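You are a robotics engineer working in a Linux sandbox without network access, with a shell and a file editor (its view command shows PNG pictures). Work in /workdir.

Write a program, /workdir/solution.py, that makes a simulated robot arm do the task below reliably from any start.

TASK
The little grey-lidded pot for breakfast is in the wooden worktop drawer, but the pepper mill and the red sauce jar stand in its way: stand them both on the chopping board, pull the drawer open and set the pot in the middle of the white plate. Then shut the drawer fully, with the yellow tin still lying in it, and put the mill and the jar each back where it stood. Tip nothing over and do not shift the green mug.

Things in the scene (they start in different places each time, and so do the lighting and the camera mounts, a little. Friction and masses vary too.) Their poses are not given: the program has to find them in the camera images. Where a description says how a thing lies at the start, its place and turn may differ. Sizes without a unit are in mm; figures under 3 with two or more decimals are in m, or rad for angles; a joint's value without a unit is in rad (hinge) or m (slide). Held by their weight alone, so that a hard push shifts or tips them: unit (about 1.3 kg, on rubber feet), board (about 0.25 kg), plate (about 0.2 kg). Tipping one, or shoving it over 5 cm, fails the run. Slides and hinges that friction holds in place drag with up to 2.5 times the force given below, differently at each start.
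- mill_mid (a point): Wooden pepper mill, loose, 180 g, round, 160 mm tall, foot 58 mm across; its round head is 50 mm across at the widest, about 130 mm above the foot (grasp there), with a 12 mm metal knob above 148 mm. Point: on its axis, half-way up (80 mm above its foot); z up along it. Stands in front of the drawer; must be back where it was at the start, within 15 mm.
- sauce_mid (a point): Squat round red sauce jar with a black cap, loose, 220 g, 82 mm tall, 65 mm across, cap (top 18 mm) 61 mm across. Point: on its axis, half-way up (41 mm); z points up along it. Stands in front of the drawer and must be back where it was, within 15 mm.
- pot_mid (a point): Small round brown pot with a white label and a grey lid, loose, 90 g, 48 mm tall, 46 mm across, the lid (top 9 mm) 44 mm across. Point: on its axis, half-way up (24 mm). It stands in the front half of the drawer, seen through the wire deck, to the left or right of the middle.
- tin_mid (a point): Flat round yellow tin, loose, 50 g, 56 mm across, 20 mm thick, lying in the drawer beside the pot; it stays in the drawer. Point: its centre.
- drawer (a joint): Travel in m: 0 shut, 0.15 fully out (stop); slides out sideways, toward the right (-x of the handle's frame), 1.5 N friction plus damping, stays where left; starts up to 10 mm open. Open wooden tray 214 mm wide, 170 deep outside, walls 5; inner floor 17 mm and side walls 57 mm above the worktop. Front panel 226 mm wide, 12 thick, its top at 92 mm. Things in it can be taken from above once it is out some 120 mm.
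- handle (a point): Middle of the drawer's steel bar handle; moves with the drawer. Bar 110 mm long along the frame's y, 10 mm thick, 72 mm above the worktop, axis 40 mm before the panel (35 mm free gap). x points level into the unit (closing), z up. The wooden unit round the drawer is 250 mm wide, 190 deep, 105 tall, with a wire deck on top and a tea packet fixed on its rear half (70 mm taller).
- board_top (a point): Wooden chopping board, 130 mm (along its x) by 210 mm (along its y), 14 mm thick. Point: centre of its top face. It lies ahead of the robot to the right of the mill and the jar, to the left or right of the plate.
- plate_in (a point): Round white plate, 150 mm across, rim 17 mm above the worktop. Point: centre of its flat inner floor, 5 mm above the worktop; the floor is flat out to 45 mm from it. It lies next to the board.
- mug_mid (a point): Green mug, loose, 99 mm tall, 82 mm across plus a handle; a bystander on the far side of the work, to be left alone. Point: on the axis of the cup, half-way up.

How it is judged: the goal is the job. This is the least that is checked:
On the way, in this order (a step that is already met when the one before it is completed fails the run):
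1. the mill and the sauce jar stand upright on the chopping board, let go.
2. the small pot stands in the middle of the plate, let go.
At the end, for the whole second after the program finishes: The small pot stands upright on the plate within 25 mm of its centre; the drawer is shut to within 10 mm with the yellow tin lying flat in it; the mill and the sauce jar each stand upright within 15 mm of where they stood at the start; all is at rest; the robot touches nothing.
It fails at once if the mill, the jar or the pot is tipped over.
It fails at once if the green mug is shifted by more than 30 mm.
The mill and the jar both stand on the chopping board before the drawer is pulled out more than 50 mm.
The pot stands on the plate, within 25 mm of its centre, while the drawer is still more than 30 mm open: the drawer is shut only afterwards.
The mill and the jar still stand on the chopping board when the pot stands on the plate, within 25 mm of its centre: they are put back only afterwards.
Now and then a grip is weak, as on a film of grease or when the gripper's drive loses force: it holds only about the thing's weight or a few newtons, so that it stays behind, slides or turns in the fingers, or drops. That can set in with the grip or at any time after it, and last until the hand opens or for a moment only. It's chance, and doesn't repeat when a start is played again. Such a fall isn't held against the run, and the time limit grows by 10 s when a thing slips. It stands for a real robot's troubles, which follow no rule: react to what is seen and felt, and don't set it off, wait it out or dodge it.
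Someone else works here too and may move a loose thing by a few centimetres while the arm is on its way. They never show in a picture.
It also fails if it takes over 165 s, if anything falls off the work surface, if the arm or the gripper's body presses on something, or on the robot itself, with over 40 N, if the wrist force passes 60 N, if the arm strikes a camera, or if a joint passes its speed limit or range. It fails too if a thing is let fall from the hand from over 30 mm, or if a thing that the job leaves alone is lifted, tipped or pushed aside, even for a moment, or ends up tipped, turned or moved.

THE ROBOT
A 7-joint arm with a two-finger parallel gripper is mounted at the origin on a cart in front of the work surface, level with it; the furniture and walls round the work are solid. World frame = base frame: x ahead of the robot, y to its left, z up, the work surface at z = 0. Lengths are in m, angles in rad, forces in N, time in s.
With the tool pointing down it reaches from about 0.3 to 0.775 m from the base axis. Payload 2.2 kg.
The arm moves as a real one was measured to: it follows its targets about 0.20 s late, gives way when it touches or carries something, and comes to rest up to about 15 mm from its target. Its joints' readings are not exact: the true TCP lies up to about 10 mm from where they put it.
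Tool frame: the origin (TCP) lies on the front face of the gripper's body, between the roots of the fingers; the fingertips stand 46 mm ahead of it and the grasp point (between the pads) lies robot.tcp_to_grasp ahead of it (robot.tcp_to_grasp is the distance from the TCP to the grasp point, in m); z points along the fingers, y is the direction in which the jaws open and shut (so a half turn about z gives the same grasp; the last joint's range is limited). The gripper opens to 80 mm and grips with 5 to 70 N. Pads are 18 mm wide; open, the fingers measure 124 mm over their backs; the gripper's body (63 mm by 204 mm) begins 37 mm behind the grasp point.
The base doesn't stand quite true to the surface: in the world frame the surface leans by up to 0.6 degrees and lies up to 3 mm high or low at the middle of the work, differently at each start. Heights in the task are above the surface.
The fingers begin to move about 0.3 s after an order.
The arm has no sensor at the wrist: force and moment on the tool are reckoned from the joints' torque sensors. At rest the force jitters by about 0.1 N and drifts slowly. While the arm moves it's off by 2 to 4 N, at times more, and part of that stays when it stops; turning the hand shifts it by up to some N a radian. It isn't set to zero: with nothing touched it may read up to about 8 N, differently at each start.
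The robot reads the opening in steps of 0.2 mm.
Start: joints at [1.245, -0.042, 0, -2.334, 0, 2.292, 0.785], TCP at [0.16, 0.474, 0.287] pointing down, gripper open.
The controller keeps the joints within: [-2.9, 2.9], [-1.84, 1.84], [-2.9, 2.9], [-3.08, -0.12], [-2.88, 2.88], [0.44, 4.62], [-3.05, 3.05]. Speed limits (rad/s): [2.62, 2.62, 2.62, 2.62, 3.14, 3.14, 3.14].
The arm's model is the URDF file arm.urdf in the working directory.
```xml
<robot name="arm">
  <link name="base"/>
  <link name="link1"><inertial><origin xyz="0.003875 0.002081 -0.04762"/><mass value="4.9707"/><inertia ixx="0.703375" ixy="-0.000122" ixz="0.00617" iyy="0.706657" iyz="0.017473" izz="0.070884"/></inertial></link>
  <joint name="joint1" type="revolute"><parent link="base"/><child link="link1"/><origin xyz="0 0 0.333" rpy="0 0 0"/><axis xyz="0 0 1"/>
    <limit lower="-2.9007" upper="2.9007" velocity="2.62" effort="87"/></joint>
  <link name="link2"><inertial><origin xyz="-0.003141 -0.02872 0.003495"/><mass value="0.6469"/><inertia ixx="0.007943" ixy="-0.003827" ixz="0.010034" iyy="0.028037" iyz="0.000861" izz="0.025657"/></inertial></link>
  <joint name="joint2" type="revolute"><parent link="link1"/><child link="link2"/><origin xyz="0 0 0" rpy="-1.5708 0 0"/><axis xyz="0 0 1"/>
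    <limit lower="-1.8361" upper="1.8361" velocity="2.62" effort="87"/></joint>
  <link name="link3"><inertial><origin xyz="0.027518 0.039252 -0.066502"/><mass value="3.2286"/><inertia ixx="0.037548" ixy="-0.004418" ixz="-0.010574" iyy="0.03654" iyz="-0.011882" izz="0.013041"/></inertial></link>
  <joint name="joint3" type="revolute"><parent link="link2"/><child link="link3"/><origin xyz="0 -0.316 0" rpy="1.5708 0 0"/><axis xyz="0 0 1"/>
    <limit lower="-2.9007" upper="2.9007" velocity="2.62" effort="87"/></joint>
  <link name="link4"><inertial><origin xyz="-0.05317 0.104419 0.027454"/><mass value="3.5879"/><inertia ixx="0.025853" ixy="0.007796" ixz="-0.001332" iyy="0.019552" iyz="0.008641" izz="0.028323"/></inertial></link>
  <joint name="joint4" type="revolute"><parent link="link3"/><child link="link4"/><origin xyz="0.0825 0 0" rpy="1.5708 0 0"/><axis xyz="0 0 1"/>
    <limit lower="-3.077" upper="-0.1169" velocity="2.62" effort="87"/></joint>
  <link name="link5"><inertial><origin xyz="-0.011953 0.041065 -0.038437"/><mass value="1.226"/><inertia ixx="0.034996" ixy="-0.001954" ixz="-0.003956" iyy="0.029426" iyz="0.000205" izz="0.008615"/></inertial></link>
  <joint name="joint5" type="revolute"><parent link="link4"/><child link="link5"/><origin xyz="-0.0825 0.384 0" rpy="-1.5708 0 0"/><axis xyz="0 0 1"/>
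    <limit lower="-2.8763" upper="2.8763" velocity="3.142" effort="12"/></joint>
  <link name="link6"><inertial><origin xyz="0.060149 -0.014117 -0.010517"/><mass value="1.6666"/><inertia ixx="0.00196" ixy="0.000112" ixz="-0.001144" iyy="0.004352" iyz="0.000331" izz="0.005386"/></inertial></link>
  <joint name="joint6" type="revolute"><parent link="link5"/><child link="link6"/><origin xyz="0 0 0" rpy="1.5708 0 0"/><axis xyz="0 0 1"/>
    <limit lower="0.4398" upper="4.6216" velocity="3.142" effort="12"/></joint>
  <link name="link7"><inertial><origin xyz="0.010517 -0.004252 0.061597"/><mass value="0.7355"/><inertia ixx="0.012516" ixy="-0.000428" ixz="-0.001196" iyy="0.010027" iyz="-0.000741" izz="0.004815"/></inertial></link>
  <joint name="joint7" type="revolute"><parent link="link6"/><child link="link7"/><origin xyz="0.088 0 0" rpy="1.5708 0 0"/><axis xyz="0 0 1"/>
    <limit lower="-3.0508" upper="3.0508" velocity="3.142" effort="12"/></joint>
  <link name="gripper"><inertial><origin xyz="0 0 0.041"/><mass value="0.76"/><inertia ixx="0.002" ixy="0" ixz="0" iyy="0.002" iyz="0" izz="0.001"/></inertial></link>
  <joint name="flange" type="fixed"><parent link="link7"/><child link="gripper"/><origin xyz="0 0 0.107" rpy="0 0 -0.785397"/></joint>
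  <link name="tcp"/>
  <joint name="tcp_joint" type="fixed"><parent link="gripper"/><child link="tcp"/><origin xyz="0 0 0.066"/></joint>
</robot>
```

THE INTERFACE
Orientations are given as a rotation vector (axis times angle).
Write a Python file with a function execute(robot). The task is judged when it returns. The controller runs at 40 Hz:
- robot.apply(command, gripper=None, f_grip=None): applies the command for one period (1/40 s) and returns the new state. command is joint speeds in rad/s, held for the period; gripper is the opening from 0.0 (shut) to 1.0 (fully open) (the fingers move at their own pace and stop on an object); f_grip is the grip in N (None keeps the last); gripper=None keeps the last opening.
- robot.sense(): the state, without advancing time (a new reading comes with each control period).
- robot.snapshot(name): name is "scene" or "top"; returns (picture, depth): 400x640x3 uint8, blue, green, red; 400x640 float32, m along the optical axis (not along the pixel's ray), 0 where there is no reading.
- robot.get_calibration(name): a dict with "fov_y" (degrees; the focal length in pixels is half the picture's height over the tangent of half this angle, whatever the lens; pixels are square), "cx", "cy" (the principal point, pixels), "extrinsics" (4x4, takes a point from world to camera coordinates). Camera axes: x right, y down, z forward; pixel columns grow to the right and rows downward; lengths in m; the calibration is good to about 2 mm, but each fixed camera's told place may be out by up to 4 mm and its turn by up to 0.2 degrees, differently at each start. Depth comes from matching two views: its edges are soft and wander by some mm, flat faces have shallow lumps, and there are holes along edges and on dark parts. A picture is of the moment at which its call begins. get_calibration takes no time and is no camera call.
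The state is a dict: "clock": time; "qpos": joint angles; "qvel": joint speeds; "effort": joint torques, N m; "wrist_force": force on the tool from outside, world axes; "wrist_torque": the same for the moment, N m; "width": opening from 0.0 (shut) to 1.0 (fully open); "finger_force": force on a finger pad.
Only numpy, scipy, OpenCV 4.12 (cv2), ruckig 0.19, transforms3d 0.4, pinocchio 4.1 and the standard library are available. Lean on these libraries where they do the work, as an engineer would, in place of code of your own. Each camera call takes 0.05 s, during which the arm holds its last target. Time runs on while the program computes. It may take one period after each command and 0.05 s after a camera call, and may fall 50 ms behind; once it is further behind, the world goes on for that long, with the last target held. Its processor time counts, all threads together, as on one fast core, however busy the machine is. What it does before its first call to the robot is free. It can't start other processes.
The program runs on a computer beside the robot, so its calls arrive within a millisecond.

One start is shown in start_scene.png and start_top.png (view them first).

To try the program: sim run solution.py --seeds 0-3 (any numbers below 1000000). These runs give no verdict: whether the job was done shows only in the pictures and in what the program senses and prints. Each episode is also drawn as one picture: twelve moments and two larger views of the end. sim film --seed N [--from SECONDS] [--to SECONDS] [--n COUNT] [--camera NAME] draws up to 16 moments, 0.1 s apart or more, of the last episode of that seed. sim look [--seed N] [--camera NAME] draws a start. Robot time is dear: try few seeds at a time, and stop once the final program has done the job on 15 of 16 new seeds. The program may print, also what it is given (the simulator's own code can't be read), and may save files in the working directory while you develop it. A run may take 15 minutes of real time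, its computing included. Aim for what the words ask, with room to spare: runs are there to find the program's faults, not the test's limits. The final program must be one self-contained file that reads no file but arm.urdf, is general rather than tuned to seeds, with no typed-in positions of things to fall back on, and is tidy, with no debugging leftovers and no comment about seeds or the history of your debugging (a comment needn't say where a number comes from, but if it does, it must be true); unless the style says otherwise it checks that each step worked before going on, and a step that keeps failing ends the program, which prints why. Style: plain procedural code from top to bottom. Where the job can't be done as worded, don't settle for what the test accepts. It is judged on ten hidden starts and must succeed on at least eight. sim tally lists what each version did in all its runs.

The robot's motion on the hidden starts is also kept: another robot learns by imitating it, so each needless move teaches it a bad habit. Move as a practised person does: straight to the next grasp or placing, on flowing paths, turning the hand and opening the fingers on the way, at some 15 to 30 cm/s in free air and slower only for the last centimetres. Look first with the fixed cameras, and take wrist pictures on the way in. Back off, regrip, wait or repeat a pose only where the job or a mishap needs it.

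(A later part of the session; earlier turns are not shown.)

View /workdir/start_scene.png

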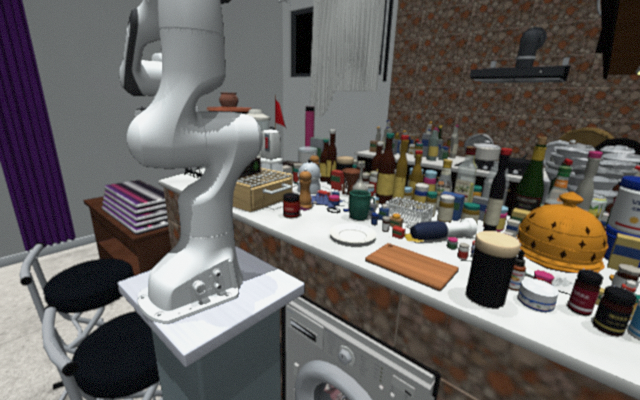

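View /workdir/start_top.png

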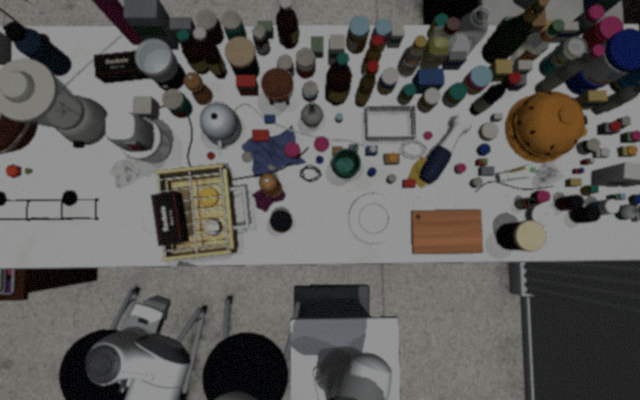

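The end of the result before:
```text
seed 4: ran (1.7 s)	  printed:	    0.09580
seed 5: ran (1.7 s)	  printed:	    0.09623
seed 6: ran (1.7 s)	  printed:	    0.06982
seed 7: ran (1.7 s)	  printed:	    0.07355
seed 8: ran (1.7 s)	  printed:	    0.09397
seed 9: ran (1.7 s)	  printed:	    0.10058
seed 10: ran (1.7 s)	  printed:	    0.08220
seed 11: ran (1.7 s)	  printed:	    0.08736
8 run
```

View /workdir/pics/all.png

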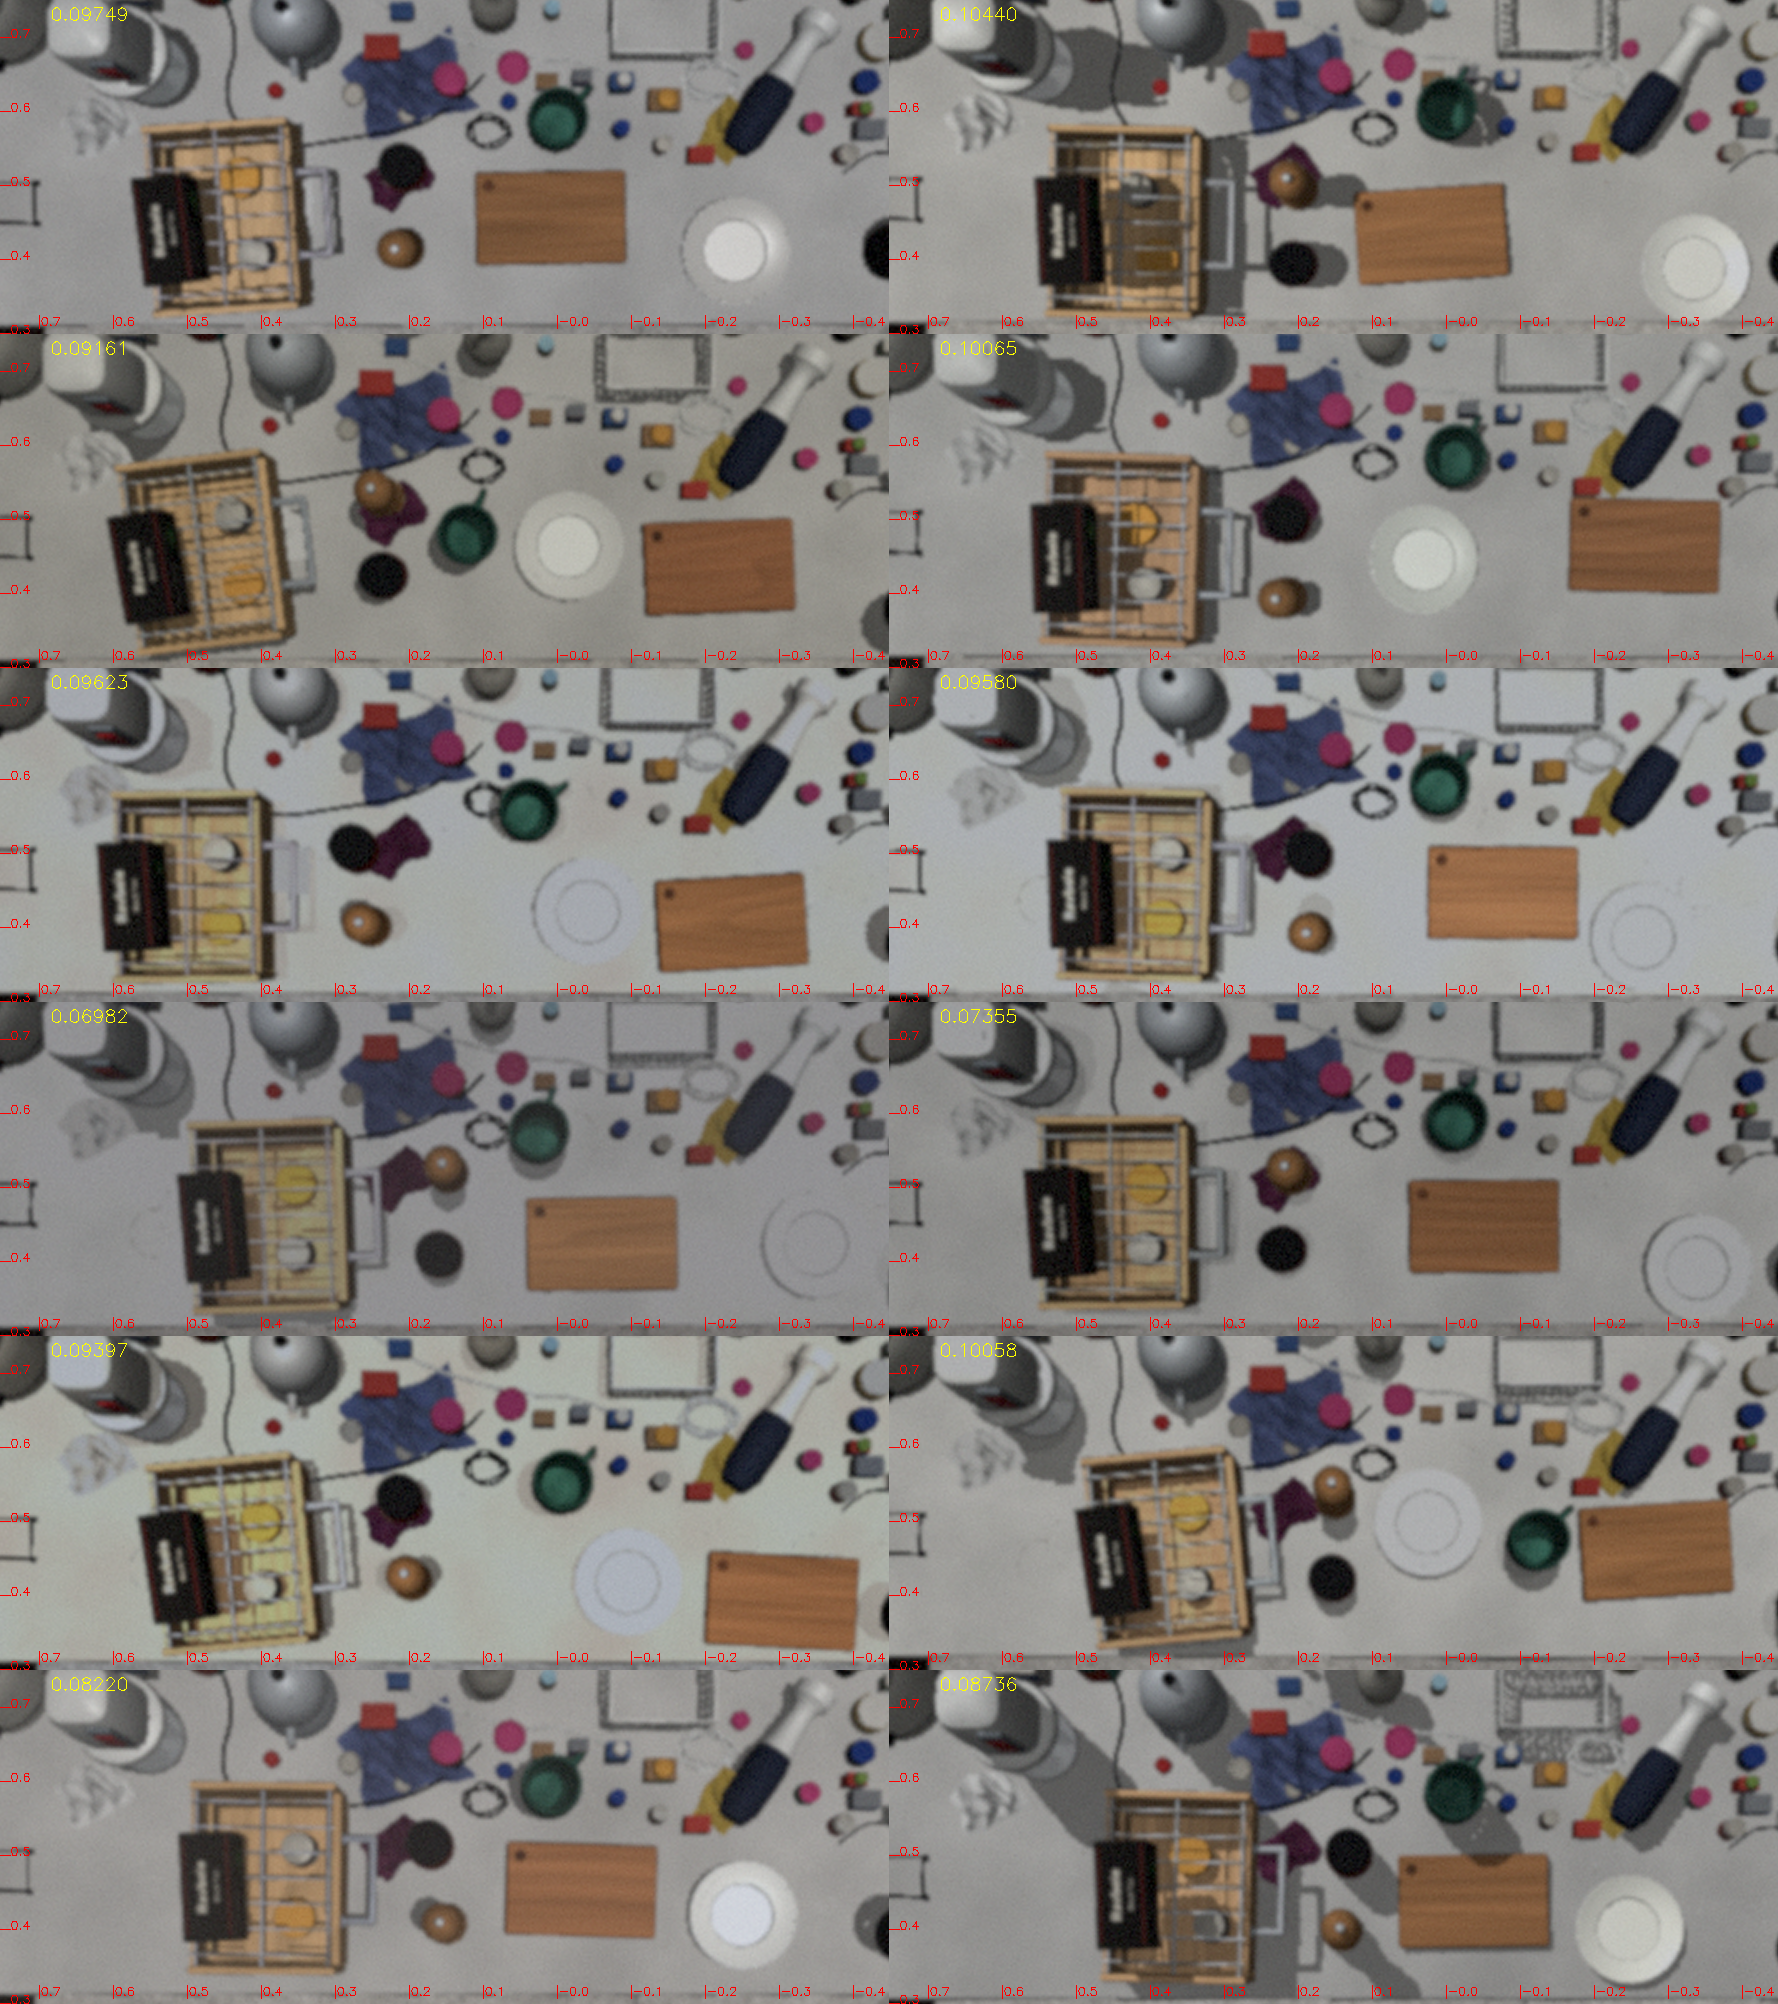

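```bash
cd /workdir; cat > probe.py <<'E'
import numpy as np, pickle, pinocchio as pin
from scipy.spatial.transform import Rotation as Rot
M=pin.buildModelFromUrdf('arm.urdf');D=M.createData();F=M.getFrameId('tcp')
def fk(q):
    pin.framesForwardKinematics(M,D,q);T=D.oMf[F];return T.translation+T.rotation[:,2]*.0374,T.rotation.copy()
def ik(q,p,yaw):
    R=Rot.from_euler('xz',[np.pi,yaw]).as_matrix();q=q.copy()
    for _ in range(4):
        pin.framesForwardKinematics(M,D,q);T=D.oMf[F]
        e=np.r_[p-R[:,2]*.0374-T.translation,pin.log3(R@T.rotation.T)]
        J=pin.computeFrameJacobian(M,D,q,F,pin.LOCAL_WORLD_ALIGNED);k=[0,1,3,4,5,6]
        q[k]+=np.linalg.solve(J[:,k],e)
    return q
def execute(robot):
    s=robot.sense();q=s['qpos'].copy();p,R=fk(q);x=np.r_[p,np.arctan2(R[1,0],R[0,0])]
    d={n+'_cal':robot.get_calibration(n) for n in('top','scene')};d['log']=[];d['shots']=[]
    def shot():
        s=robot.sense();d['shots'].append((s,robot.snapshot('top'),robot.snapshot('scene')))
    shot()
    for g,T,w in [((.45,.22,.25,0),2.2,1),((.45,.22,.21,0),.8,1),((.45,-.05,.21,0),1.8,.5),((.45,-.28,.21,0),1.8,1),((.45,-.1,.21,-1.2),1.8,0),((.42,.0,.21,1.57),2.5,1),((.5,.25,.21,1.57),1.8,1),((.41,.25,.21,.6),1.2,1),((.42,.255,.21,.6),.5,1)]:
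        g=np.array(g);n=int(T*40)
        for i in range(n+50):
            t=min(1,(i+1)/n);xx=x+(g-x)*(10*t**3-15*t**4+6*t**5)
            qn=ik(q,xx[:3],xx[3]);s=robot.apply((qn-q)*40,gripper=w);q=qn
            d['log'].append((q.copy(),s))
        x=g;shot()
        print(g,np.round((fk(s['qpos'])[0]-g[:3])*1e3,1),np.round(s['qpos']-q,4),np.round(s['wrist_force'],1))
    pickle.dump(d,open('/workdir/data/probe_%.5f.pkl'%d['top_cal']['extrinsics'][0,3],'wb'))
E
time sim run probe.py --seeds 0-1; ls pics
```

```text
seed 0: ran (27.95 s)
  peaks (forces smoothed over 0.04 s; joint_speed as a share of its limit): {'wrist_N': 0.87, 'joint_speed': 0.6}
  printed:
    [0.45 0.22 0.25 0.  ] [-3.7 -3.9 -2.2] [ 0.0078 -0.008  -0.0117 -0.0146  0.      0.0011 -0.0188] [ 5.3 -3.2 -3.8]
    [0.45 0.22 0.21 0.  ] [ 0.5 -2.  -1. ] [ 0.0078  0.008  -0.0117  0.0121  0.     -0.0225 -0.0187] [ 5.7 -3.9 -2.6]
    [ 0.45 -0.05  0.21  0.  ] [ 3.7 -0.  -4.3] [ 0.0119  0.0283 -0.0113  0.0255  0.     -0.0197  0.0161] [ 7.9 -2.7 -3.5]
    [ 0.45 -0.28  0.21  0.  ] [-1.5  2.3 -2. ] [ 0.0136 -0.0078 -0.0112 -0.0202 -0.      0.025   0.0169] [ 5.8 -3.  -1.9]
    [ 0.45 -0.1   0.21 -1.2 ] [ 3.9 -2.7 -5.2] [-0.0059  0.0335  0.002   0.0311  0.     -0.0248 -0.0187] [  2.5 -10.7  -2.7]
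    [0.42 0.   0.21 1.57] [ 5.2 -1.8 -4.1] [-0.0062  0.034   0.002   0.0298  0.     -0.0187  0.0129] [-1.7  0.7 -3.8]
    [0.5  0.25 0.21 1.57] [-0.9 -3.5 -1.9] [-0.0069 -0.0083  0.002  -0.021  -0.      0.0259 -0.0197] [-2.3  1.9 -2.2]
    [0.41 0.25 0.21 0.6 ] [ 5.5  0.  -4.4] [-0.0079  0.0299  0.002   0.0295  0.     -0.0219 -0.0199] [ 5.1 -0.6 -3.3]
    [0.42  0.255 0.21  0.6  ] [-2.7 -3.9 -2.9] [-0.006   0.      0.002  -0.0051  0.     -0.0099 -0.018 ] [ 4.5 -1.1 -3.4]
seed 1: ran (27.95 s)
  peaks (forces smoothed over 0.04 s; joint_speed as a share of its limit): {'wrist_N': 0.86, 'joint_speed': 0.6}
  printed:
    [0.45 0.22 0.25 0.  ] [-3.6 -3.9 -2.2] [ 0.0078 -0.008  -0.0118 -0.0146  0.      0.0011 -0.0188] [-6.1 -0.8 -1.3]
    [0.45 0.22 0.21 0.  ] [ 0.5 -2.  -1. ] [ 0.0078  0.008  -0.0118  0.0121  0.     -0.0225 -0.0187] [-5.8 -2.  -0.5]
    [ 0.45 -0.05  0.21  0.  ] [ 3.7 -0.  -4.3] [ 0.0119  0.0282 -0.0114  0.0255  0.     -0.0197  0.0161] [-5.1 -1.  -0.2]
    [ 0.45 -0.28  0.21  0.  ] [-1.5  2.3 -2. ] [ 0.0136 -0.0078 -0.0112 -0.0202  0.      0.025   0.0169] [-4.2 -1.2 -0.8]
    [ 0.45 -0.1   0.21 -1.2 ] [ 3.9 -2.7 -5.2] [-0.0059  0.0335  0.002   0.0311  0.     -0.0248 -0.0187] [-6.4  3.  -1.6]
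    [0.42 0.   0.21 1.57] [ 5.2 -1.9 -4.1] [-0.0062  0.034   0.002   0.0298  0.     -0.0187  0.0129] [ 1.4 -0.6 -0.7]
    [0.5  0.25 0.21 1.57] [-0.9 -3.5 -1.9] [-0.0069 -0.0083  0.002  -0.021   0.      0.0259 -0.0197] [ 0.8 -2.2 -0.4]
    [0.41 0.25 0.21 0.6 ] [ 5.5 -0.  -4.4] [-0.0079  0.0298  0.002   0.0295  0.     -0.0219 -0.0199] [-1.  -1.7 -0.8]
    [0.42  0.255 0.21  0.6  ] [-2.7 -3.9 -2.9] [-0.006   0.      0.002  -0.0051  0.     -0.0099 -0.018 ] [-1.7 -2.  -0.9]
seed 0 drawn, picture: /workdir/pics/film_14_0.png
seed 1 drawn, picture: /workdir/pics/film_14_1.png
2 run
all.png
film_14_0.png
film_14_1.png
sc.png
t1.png
t2.png
t3.png
t4.png

real	1m24.496s
user	0m0.051s
sys	0m0.023s
```

```bash
cd /workdir; cat > v3.py <<'E'
import pickle,glob,numpy as np,cv2,sys
from probe import fk
d=pickle.load(open('data/probe_0.10065.pkl','rb'))
def proj(cal,P):
    E=cal['extrinsics'];fo=200/np.tan(np.radians(cal['fov_y'])/2);P=P@E[:3,:3].T+E[:3,3]
    return P[...,:2]/P[...,2:]*fo+[cal['cx'],cal['cy']]
rows=[]
for s,(im,dep),(im2,dep2) in [d['shots'][i] for i in (0,2,3,4,6,7)]:
    p,R=fk(s['qpos']);cal=d['top_cal'];fo=200/np.tan(np.radians(cal['fov_y'])/2);T=np.linalg.inv(cal['extrinsics'])
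    v,u=np.mgrid[:400,:640]
    P=np.dstack([(u-cal['cx'])/fo*dep,(v-cal['cy'])/fo*dep,dep])@T[:3,:3].T+T[:3,3]
    z=P[...,2]-p[2];h=cv2.applyColorMap(np.clip((z)/.3*255,0,255).astype('uint8'),cv2.COLORMAP_TURBO);h[dep==0]=0
    c=proj(cal,p+[0,0,.1]).astype(int);c2=proj(d['scene_cal'],p+[0,0,.05]).astype(int)
    cr=lambda a,c,i=cv2.INTER_CUBIC:cv2.resize(cv2.getRectSubPix(a,(121,121),(float(c[0]),float(c[1]))),None,fx=4,fy=4,interpolation=i)
    h2=cv2.applyColorMap(np.clip((dep2-.7)/.7*255,0,255).astype('uint8'),cv2.COLORMAP_TURBO);h2[dep2==0]=0
    rows.append(np.hstack([cr(im,c),cr(h,c,0),cr(im2,c2),cr(h2,c2,0)]))
cv2.imwrite('pics/h1.png',np.vstack(rows[:3]));cv2.imwrite('pics/h2.png',np.vstack(rows[3:]))
L=d['log']
for i in range(0,140,5):
    q,s=L[i];print(i,np.round((fk(q)[0])*1e3),np.round((fk(s['qpos'])[0]-fk(q)[0])*1e3,1),np.round(s['qpos']-q,3),np.round(s['qvel'],2),np.round(s['wrist_force'],1))
for i in range(220,345,4):
    q,s=L[i];print(i,np.round((fk(q)[0])*1e3),np.round((fk(s['qpos'])[0]-fk(q)[0])*1e3,1),np.round(s['qpos']-q,3),np.round(s['qvel'],2),np.round(s['wrist_force'],1),round(s['width'],3))
E
python3 v3.py
```

View /workdir/pics/h1.png

View /workdir/pics/h2.png

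View /workdir/pics/film_14_1.png

```text
0 [160. 474. 250.] [-0.  0.  0.] [ 0.     0.    -0.     0.     0.    -0.001 -0.   ] [ 0.  0. -0.  0. -0. -0.  0.] [ 1.5  1.4 -2.3]
5 [161. 473. 250.] [-0.8  0.7 -0. ] [ 0.002  0.001 -0.     0.002  0.    -0.001 -0.002] [ 0.  0. -0. -0. -0.  0.  0.] [ 1.4  1.3 -2.3]
10 [165. 470. 250.] [-4.4  4.  -0. ] [ 0.011  0.007 -0.001  0.008  0.    -0.002 -0.009] [ 0.    0.   -0.01  0.   -0.   -0.    0.  ] [ 1.2  1.4 -2.1]
15 [173. 462. 250.] [-10.5  10.5  -0.1] [ 0.029  0.018 -0.002  0.022  0.    -0.004 -0.024] [-0.06 -0.   -0.01 -0.01 -0.   -0.    0.  ] [ 0.5  1.4 -2.6]
20 [187. 450. 250.] [-17.3  19.   -1.1] [ 0.05   0.035 -0.003  0.039  0.    -0.007 -0.042] [-0.17 -0.   -0.01 -0.04  0.    0.    0.09] [ 0.3  1.7 -2.6]
25 [206. 434. 250.] [-23.7  28.   -3.6] [ 0.072  0.056 -0.004  0.057  0.    -0.011 -0.058] [-0.28 -0.02 -0.01 -0.08  0.    0.    0.16] [ 0.5  2.8 -3. ]
30 [229. 413. 250.] [-29.2  35.8  -5.8] [ 0.093  0.07  -0.006  0.068  0.    -0.014 -0.071] [-0.4  -0.09 -0.01 -0.13 -0.   -0.    0.22] [ 1.   2.6 -2.4]
35 [257. 389. 250.] [-33.4  41.4  -6.4] [ 0.112  0.073 -0.007  0.07   0.    -0.016 -0.081] [-0.52 -0.15 -0.01 -0.16  0.   -0.    0.27] [ 2.2  2.6 -3.5]
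40 [287. 363. 250.] [-36.   44.4  -5.9] [ 0.125  0.064 -0.009  0.061  0.    -0.017 -0.089] [-0.62 -0.15 -0.01 -0.16  0.    0.    0.3 ] [ 2.5  2.1 -3.3]
45 [317. 336. 250.] [-37.   44.6  -5.1] [ 0.132  0.048 -0.01   0.044  0.    -0.017 -0.094] [-0.69 -0.12 -0.01 -0.11 -0.   -0.    0.32] [ 3.3  0.5 -2.5]
50 [348. 310. 250.] [-36.6  42.3  -4.3] [ 0.13   0.028 -0.011  0.024  0.    -0.016 -0.097] [-0.71 -0.05 -0.   -0.04 -0.    0.    0.33] [ 3.4  0.8 -3.8]
55 [376. 285. 250.] [-35.   37.7  -3.9] [ 0.12   0.009 -0.011  0.003  0.    -0.014 -0.097] [-0.69 -0.   -0.   -0.   -0.   -0.01  0.33] [ 5.1  1.  -3.4]
60 [400. 264. 250.] [-33.8  29.9  -3.9] [ 0.104 -0.013 -0.012 -0.021  0.    -0.01  -0.095] [-0.63  0.   -0.    0.   -0.    0.01  0.32] [ 6.1 -0.2 -3. ]
65 [420. 246. 250.] [-32.   20.9  -2.6] [ 0.084 -0.034 -0.012 -0.043  0.    -0.006 -0.088] [-0.53  0.03  0.    0.07 -0.    0.    0.31] [ 6.2 -1.1 -4.4]
70 [435. 233. 250.] [-27.6  13.   -0.5] [ 0.063 -0.044 -0.012 -0.051  0.    -0.003 -0.077] [-0.41  0.09  0.    0.14 -0.    0.    0.27] [ 6.2 -2.2 -3.5]
75 [444. 225. 250.] [-21.1   6.4   0.4] [ 0.043 -0.042 -0.012 -0.047  0.    -0.001 -0.063] [-0.29  0.14 -0.    0.15 -0.   -0.    0.22] [ 6.5 -2.2 -3.7]
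80 [449. 221. 250.] [-14.    0.8  -0.1] [ 0.026 -0.032 -0.012 -0.037  0.     0.001 -0.048] [-0.18  0.13 -0.    0.13 -0.   -0.    0.16] [ 5.5 -2.8 -4.4]
85 [450. 220. 250.] [-8.1 -3.1 -1.1] [ 0.013 -0.02  -0.012 -0.026  0.     0.001 -0.035] [-0.08  0.09  0.    0.08  0.   -0.    0.1 ] [ 5.3 -2.8 -3.6]
90 [450. 220. 250.] [-4.8 -4.3 -2. ] [ 0.008 -0.012 -0.012 -0.018  0.     0.001 -0.026] [-0.01  0.05  0.    0.04 -0.   -0.    0.05] [ 5.  -3.1 -3.9]
95 [450. 220. 250.] [-3.9 -4.  -2.3] [ 0.008 -0.009 -0.012 -0.015  0.     0.001 -0.021] [ 0.    0.01  0.    0.01 -0.   -0.    0.02] [ 5.  -3.1 -3.9]
100 [450. 220. 250.] [-3.7 -3.9 -2.3] [ 0.008 -0.008 -0.012 -0.015  0.     0.001 -0.02 ] [ 0.    0.    0.    0.   -0.    0.    0.01] [ 5.2 -3.3 -3.8]
105 [450. 220. 250.] [-3.7 -3.9 -2.2] [ 0.008 -0.008 -0.012 -0.015  0.     0.001 -0.019] [ 0.  0. -0. -0. -0.  0.  0.] [ 5.  -3.1 -3.9]
110 [450. 220. 250.] [-3.7 -3.9 -2.2] [ 0.008 -0.008 -0.012 -0.015  0.     0.001 -0.019] [-0.  0.  0. -0.  0.  0.  0.] [ 5.1 -3.2 -4. ]
115 [450. 220. 250.] [-3.7 -3.9 -2.2] [ 0.008 -0.008 -0.012 -0.015  0.     0.001 -0.019] [-0.  0.  0.  0.  0. -0.  0.] [ 5.2 -3.4 -3.9]
120 [450. 220. 250.] [-3.7 -3.9 -2.2] [ 0.008 -0.008 -0.012 -0.015  0.     0.001 -0.019] [ 0.  0. -0. -0.  0.  0. -0.] [ 5.3 -3.1 -4. ]
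125 [450. 220. 250.] [-3.7 -3.9 -2.2] [ 0.008 -0.008 -0.012 -0.015  0.     0.001 -0.019] [ 0.  0.  0. -0.  0.  0. -0.] [ 5.3 -3.2 -3.9]
130 [450. 220. 250.] [-3.7 -3.9 -2.2] [ 0.008 -0.008 -0.012 -0.015  0.     0.001 -0.019] [-0. -0.  0.  0. -0. -0. -0.] [ 5.2 -3.3 -3.9]
135 [450. 220. 250.] [-3.7 -3.9 -2.2] [ 0.008 -0.008 -0.012 -0.015  0.     0.001 -0.019] [-0.  0.  0. -0.  0. -0. -0.] [ 5.3 -3.1 -3.9]
220 [450. 220. 210.] [ 0.5 -2.  -1. ] [ 0.008  0.008 -0.012  0.012  0.    -0.022 -0.019] [ 0. -0. -0. -0. -0. -0.  0.] [ 5.8 -4.  -2.6] 1.0
224 [450. 219. 210.] [ 0.5 -1.2 -1. ] [ 0.009  0.009 -0.012  0.013  0.    -0.023 -0.017] [ 0. -0. -0. -0. -0. -0.  0.] [ 5.9 -4.  -2.5] 1.0
228 [450. 216. 210.] [ 0.5  2.3 -1. ] [ 0.016  0.013 -0.012  0.019  0.    -0.024 -0.011] [ 0. -0.  0. -0. -0.  0. -0.] [ 5.9 -4.  -2.5] 1.0
232 [450. 208. 210.] [ 0.7  9.5 -1. ] [ 0.028  0.022 -0.012  0.029  0.    -0.026  0.003] [-0.02 -0.    0.   -0.   -0.    0.    0.  ] [ 5.7 -3.5 -2.8] 0.99
236 [450. 196. 210.] [ 1.4 19.2 -1.4] [ 0.046  0.035 -0.012  0.045  0.    -0.03   0.026] [-0.09 -0.   -0.   -0.02  0.    0.    0.  ] [ 5.9 -3.5 -3. ] 0.895
240 [450. 179. 210.] [ 2.9 29.7 -2.9] [ 0.065  0.052 -0.012  0.063  0.    -0.032  0.056] [-0.17 -0.01  0.   -0.07  0.    0.03 -0.07] [ 5.9 -2.1 -2.8] 0.774
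244 [450. 158. 210.] [ 4.7 39.3 -5.1] [ 0.084  0.069 -0.012  0.078  0.    -0.033  0.081] [-0.28 -0.06 -0.   -0.13 -0.    0.04 -0.24] [ 5.9 -2.2 -2.9] 0.65
248 [450. 133. 210.] [ 6.5 46.6 -6.7] [ 0.099  0.081 -0.012  0.087  0.    -0.033  0.101] [-0.4  -0.12 -0.   -0.18 -0.    0.04 -0.37] [ 6.1 -2.9 -3.2] 0.534
252 [450. 106. 210.] [ 8.1 51.2 -7.4] [ 0.111  0.086 -0.012  0.089  0.    -0.033  0.114] [-0.49 -0.17  0.   -0.22  0.    0.04 -0.47] [ 5.8 -2.3 -2.7] 0.504
256 [450.  78. 210.] [ 9.2 53.  -7.3] [ 0.118  0.083 -0.012  0.085  0.    -0.032  0.123] [-0.56 -0.19 -0.   -0.22  0.    0.03 -0.55] [ 6.9 -1.9 -3.4] 0.5
260 [450.  50. 210.] [ 9.6 52.3 -6.8] [ 0.12   0.075 -0.012  0.076  0.    -0.03   0.126] [-0.6  -0.18  0.   -0.21 -0.    0.03 -0.59] [ 6.2 -2.7 -3.5] 0.5
264 [450.  24. 210.] [ 9.3 49.1 -6.2] [ 0.116  0.064 -0.012  0.064  0.    -0.028  0.123] [-0.62 -0.16 -0.   -0.17  0.    0.03 -0.61] [ 5.9 -2.3 -2.3] 0.5
268 [450.   1. 210.] [ 8.5 43.8 -5.6] [ 0.107  0.052 -0.012  0.051  0.    -0.026  0.115] [-0.59 -0.12  0.   -0.12  0.    0.02 -0.59] [ 6.1 -4.2 -4.1] 0.5
272 [450. -18. 210.] [ 7.5 36.8 -5.1] [ 0.092  0.042 -0.012  0.04   0.    -0.024  0.101] [-0.54 -0.07  0.   -0.07  0.    0.01 -0.54] [ 5.6 -2.7 -1.9] 0.5
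276 [450. -33. 210.] [ 6.4 28.6 -4.7] [ 0.075  0.034 -0.012  0.032  0.    -0.023  0.083] [-0.46 -0.03  0.   -0.03  0.    0.01 -0.46] [ 6.8 -3.  -3.2] 0.5
280 [450. -42. 210.] [ 5.6 19.9 -4.5] [ 0.056  0.03  -0.012  0.028  0.    -0.022  0.064] [-0.36 -0.   -0.   -0.   -0.    0.   -0.36] [ 6.9 -4.4 -3.7] 0.5
284 [450. -48. 210.] [ 4.8 11.7 -4.4] [ 0.038  0.029 -0.012  0.026  0.    -0.021  0.046] [-0.25  0.   -0.   -0.    0.    0.01 -0.25] [ 6.5 -4.3 -3.7] 0.5
288 [450. -50. 210.] [ 4.2  4.8 -4.4] [ 0.023  0.028 -0.012  0.026  0.    -0.02   0.03 ] [-0.14  0.    0.    0.    0.    0.01 -0.15] [ 7.6 -3.9 -3.2] 0.5
292 [450. -50. 210.] [ 3.8  0.8 -4.3] [ 0.014  0.028 -0.012  0.026  0.    -0.02   0.02 ] [-0.05  0.   -0.    0.    0.    0.   -0.06] [ 7.6 -3.2 -3.7] 0.5
296 [450. -50. 210.] [ 3.7 -0.2 -4.3] [ 0.012  0.028 -0.012  0.026  0.    -0.02   0.017] [-0.    0.    0.    0.   -0.    0.   -0.01] [ 7.7 -2.8 -3.5] 0.5
300 [450. -50. 210.] [ 3.7 -0.1 -4.3] [ 0.012  0.028 -0.011  0.026  0.    -0.02   0.016] [ 0. -0.  0. -0. -0.  0. -0.] [ 7.8 -2.6 -3.5] 0.5
304 [450. -50. 210.] [ 3.7 -0.  -4.3] [ 0.012  0.028 -0.011  0.026  0.    -0.02   0.016] [-0. -0. -0. -0. -0.  0. -0.] [ 7.9 -2.6 -3.5] 0.5
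308 [450. -50. 210.] [ 3.7 -0.  -4.3] [ 0.012  0.028 -0.011  0.026  0.    -0.02   0.016] [-0. -0. -0. -0.  0. -0. -0.] [ 7.9 -2.7 -3.5] 0.5
312 [450. -50. 210.] [ 3.7 -0.  -4.3] [ 0.012  0.028 -0.011  0.026  0.    -0.02   0.016] [-0.  0.  0. -0.  0.  0. -0.] [ 7.9 -2.6 -3.5] 0.5
316 [450. -50. 210.] [ 3.7 -0.  -4.3] [ 0.012  0.028 -0.011  0.026  0.    -0.02   0.016] [-0. -0. -0. -0.  0. -0. -0.] [ 7.9 -2.7 -3.5] 0.5
320 [450. -50. 210.] [ 3.7 -0.  -4.3] [ 0.012  0.028 -0.011  0.026  0.    -0.02   0.016] [ 0.  0. -0. -0.  0. -0. -0.] [ 7.9 -2.8 -3.5] 0.5
324 [450. -50. 210.] [ 3.7 -0.  -4.3] [ 0.012  0.028 -0.011  0.026  0.    -0.02   0.016] [ 0. -0.  0. -0. -0.  0. -0.] [ 7.9 -2.7 -3.5] 0.5
328 [450. -50. 210.] [ 3.7 -0.  -4.3] [ 0.012  0.028 -0.011  0.026  0.    -0.02   0.016] [ 0. -0. -0.  0. -0. -0. -0.] [ 7.8 -2.7 -3.4] 0.5
332 [450. -50. 210.] [ 3.7 -0.  -4.3] [ 0.012  0.028 -0.011  0.026  0.    -0.02   0.016] [-0. -0. -0.  0.  0. -0. -0.] [ 7.9 -2.7 -3.5] 0.5
336 [450. -50. 210.] [ 3.7 -0.  -4.3] [ 0.012  0.028 -0.011  0.026  0.    -0.02   0.016] [-0.  0. -0.  0.  0. -0.  0.] [ 7.9 -2.6 -3.5] 0.5
340 [450. -50. 210.] [ 3.7 -0.  -4.3] [ 0.012  0.028 -0.011  0.026  0.    -0.02   0.016] [-0. -0. -0.  0. -0. -0. -0.] [ 7.8 -2.7 -3.5] 0.5
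344 [450. -50. 210.] [ 3.7  0.1 -4.3] [ 0.012  0.028 -0.011  0.025  0.    -0.02   0.016] [-0. -0. -0.  0.  0.  0.  0.] [ 7.9 -2.7 -3.4] 0.5
```

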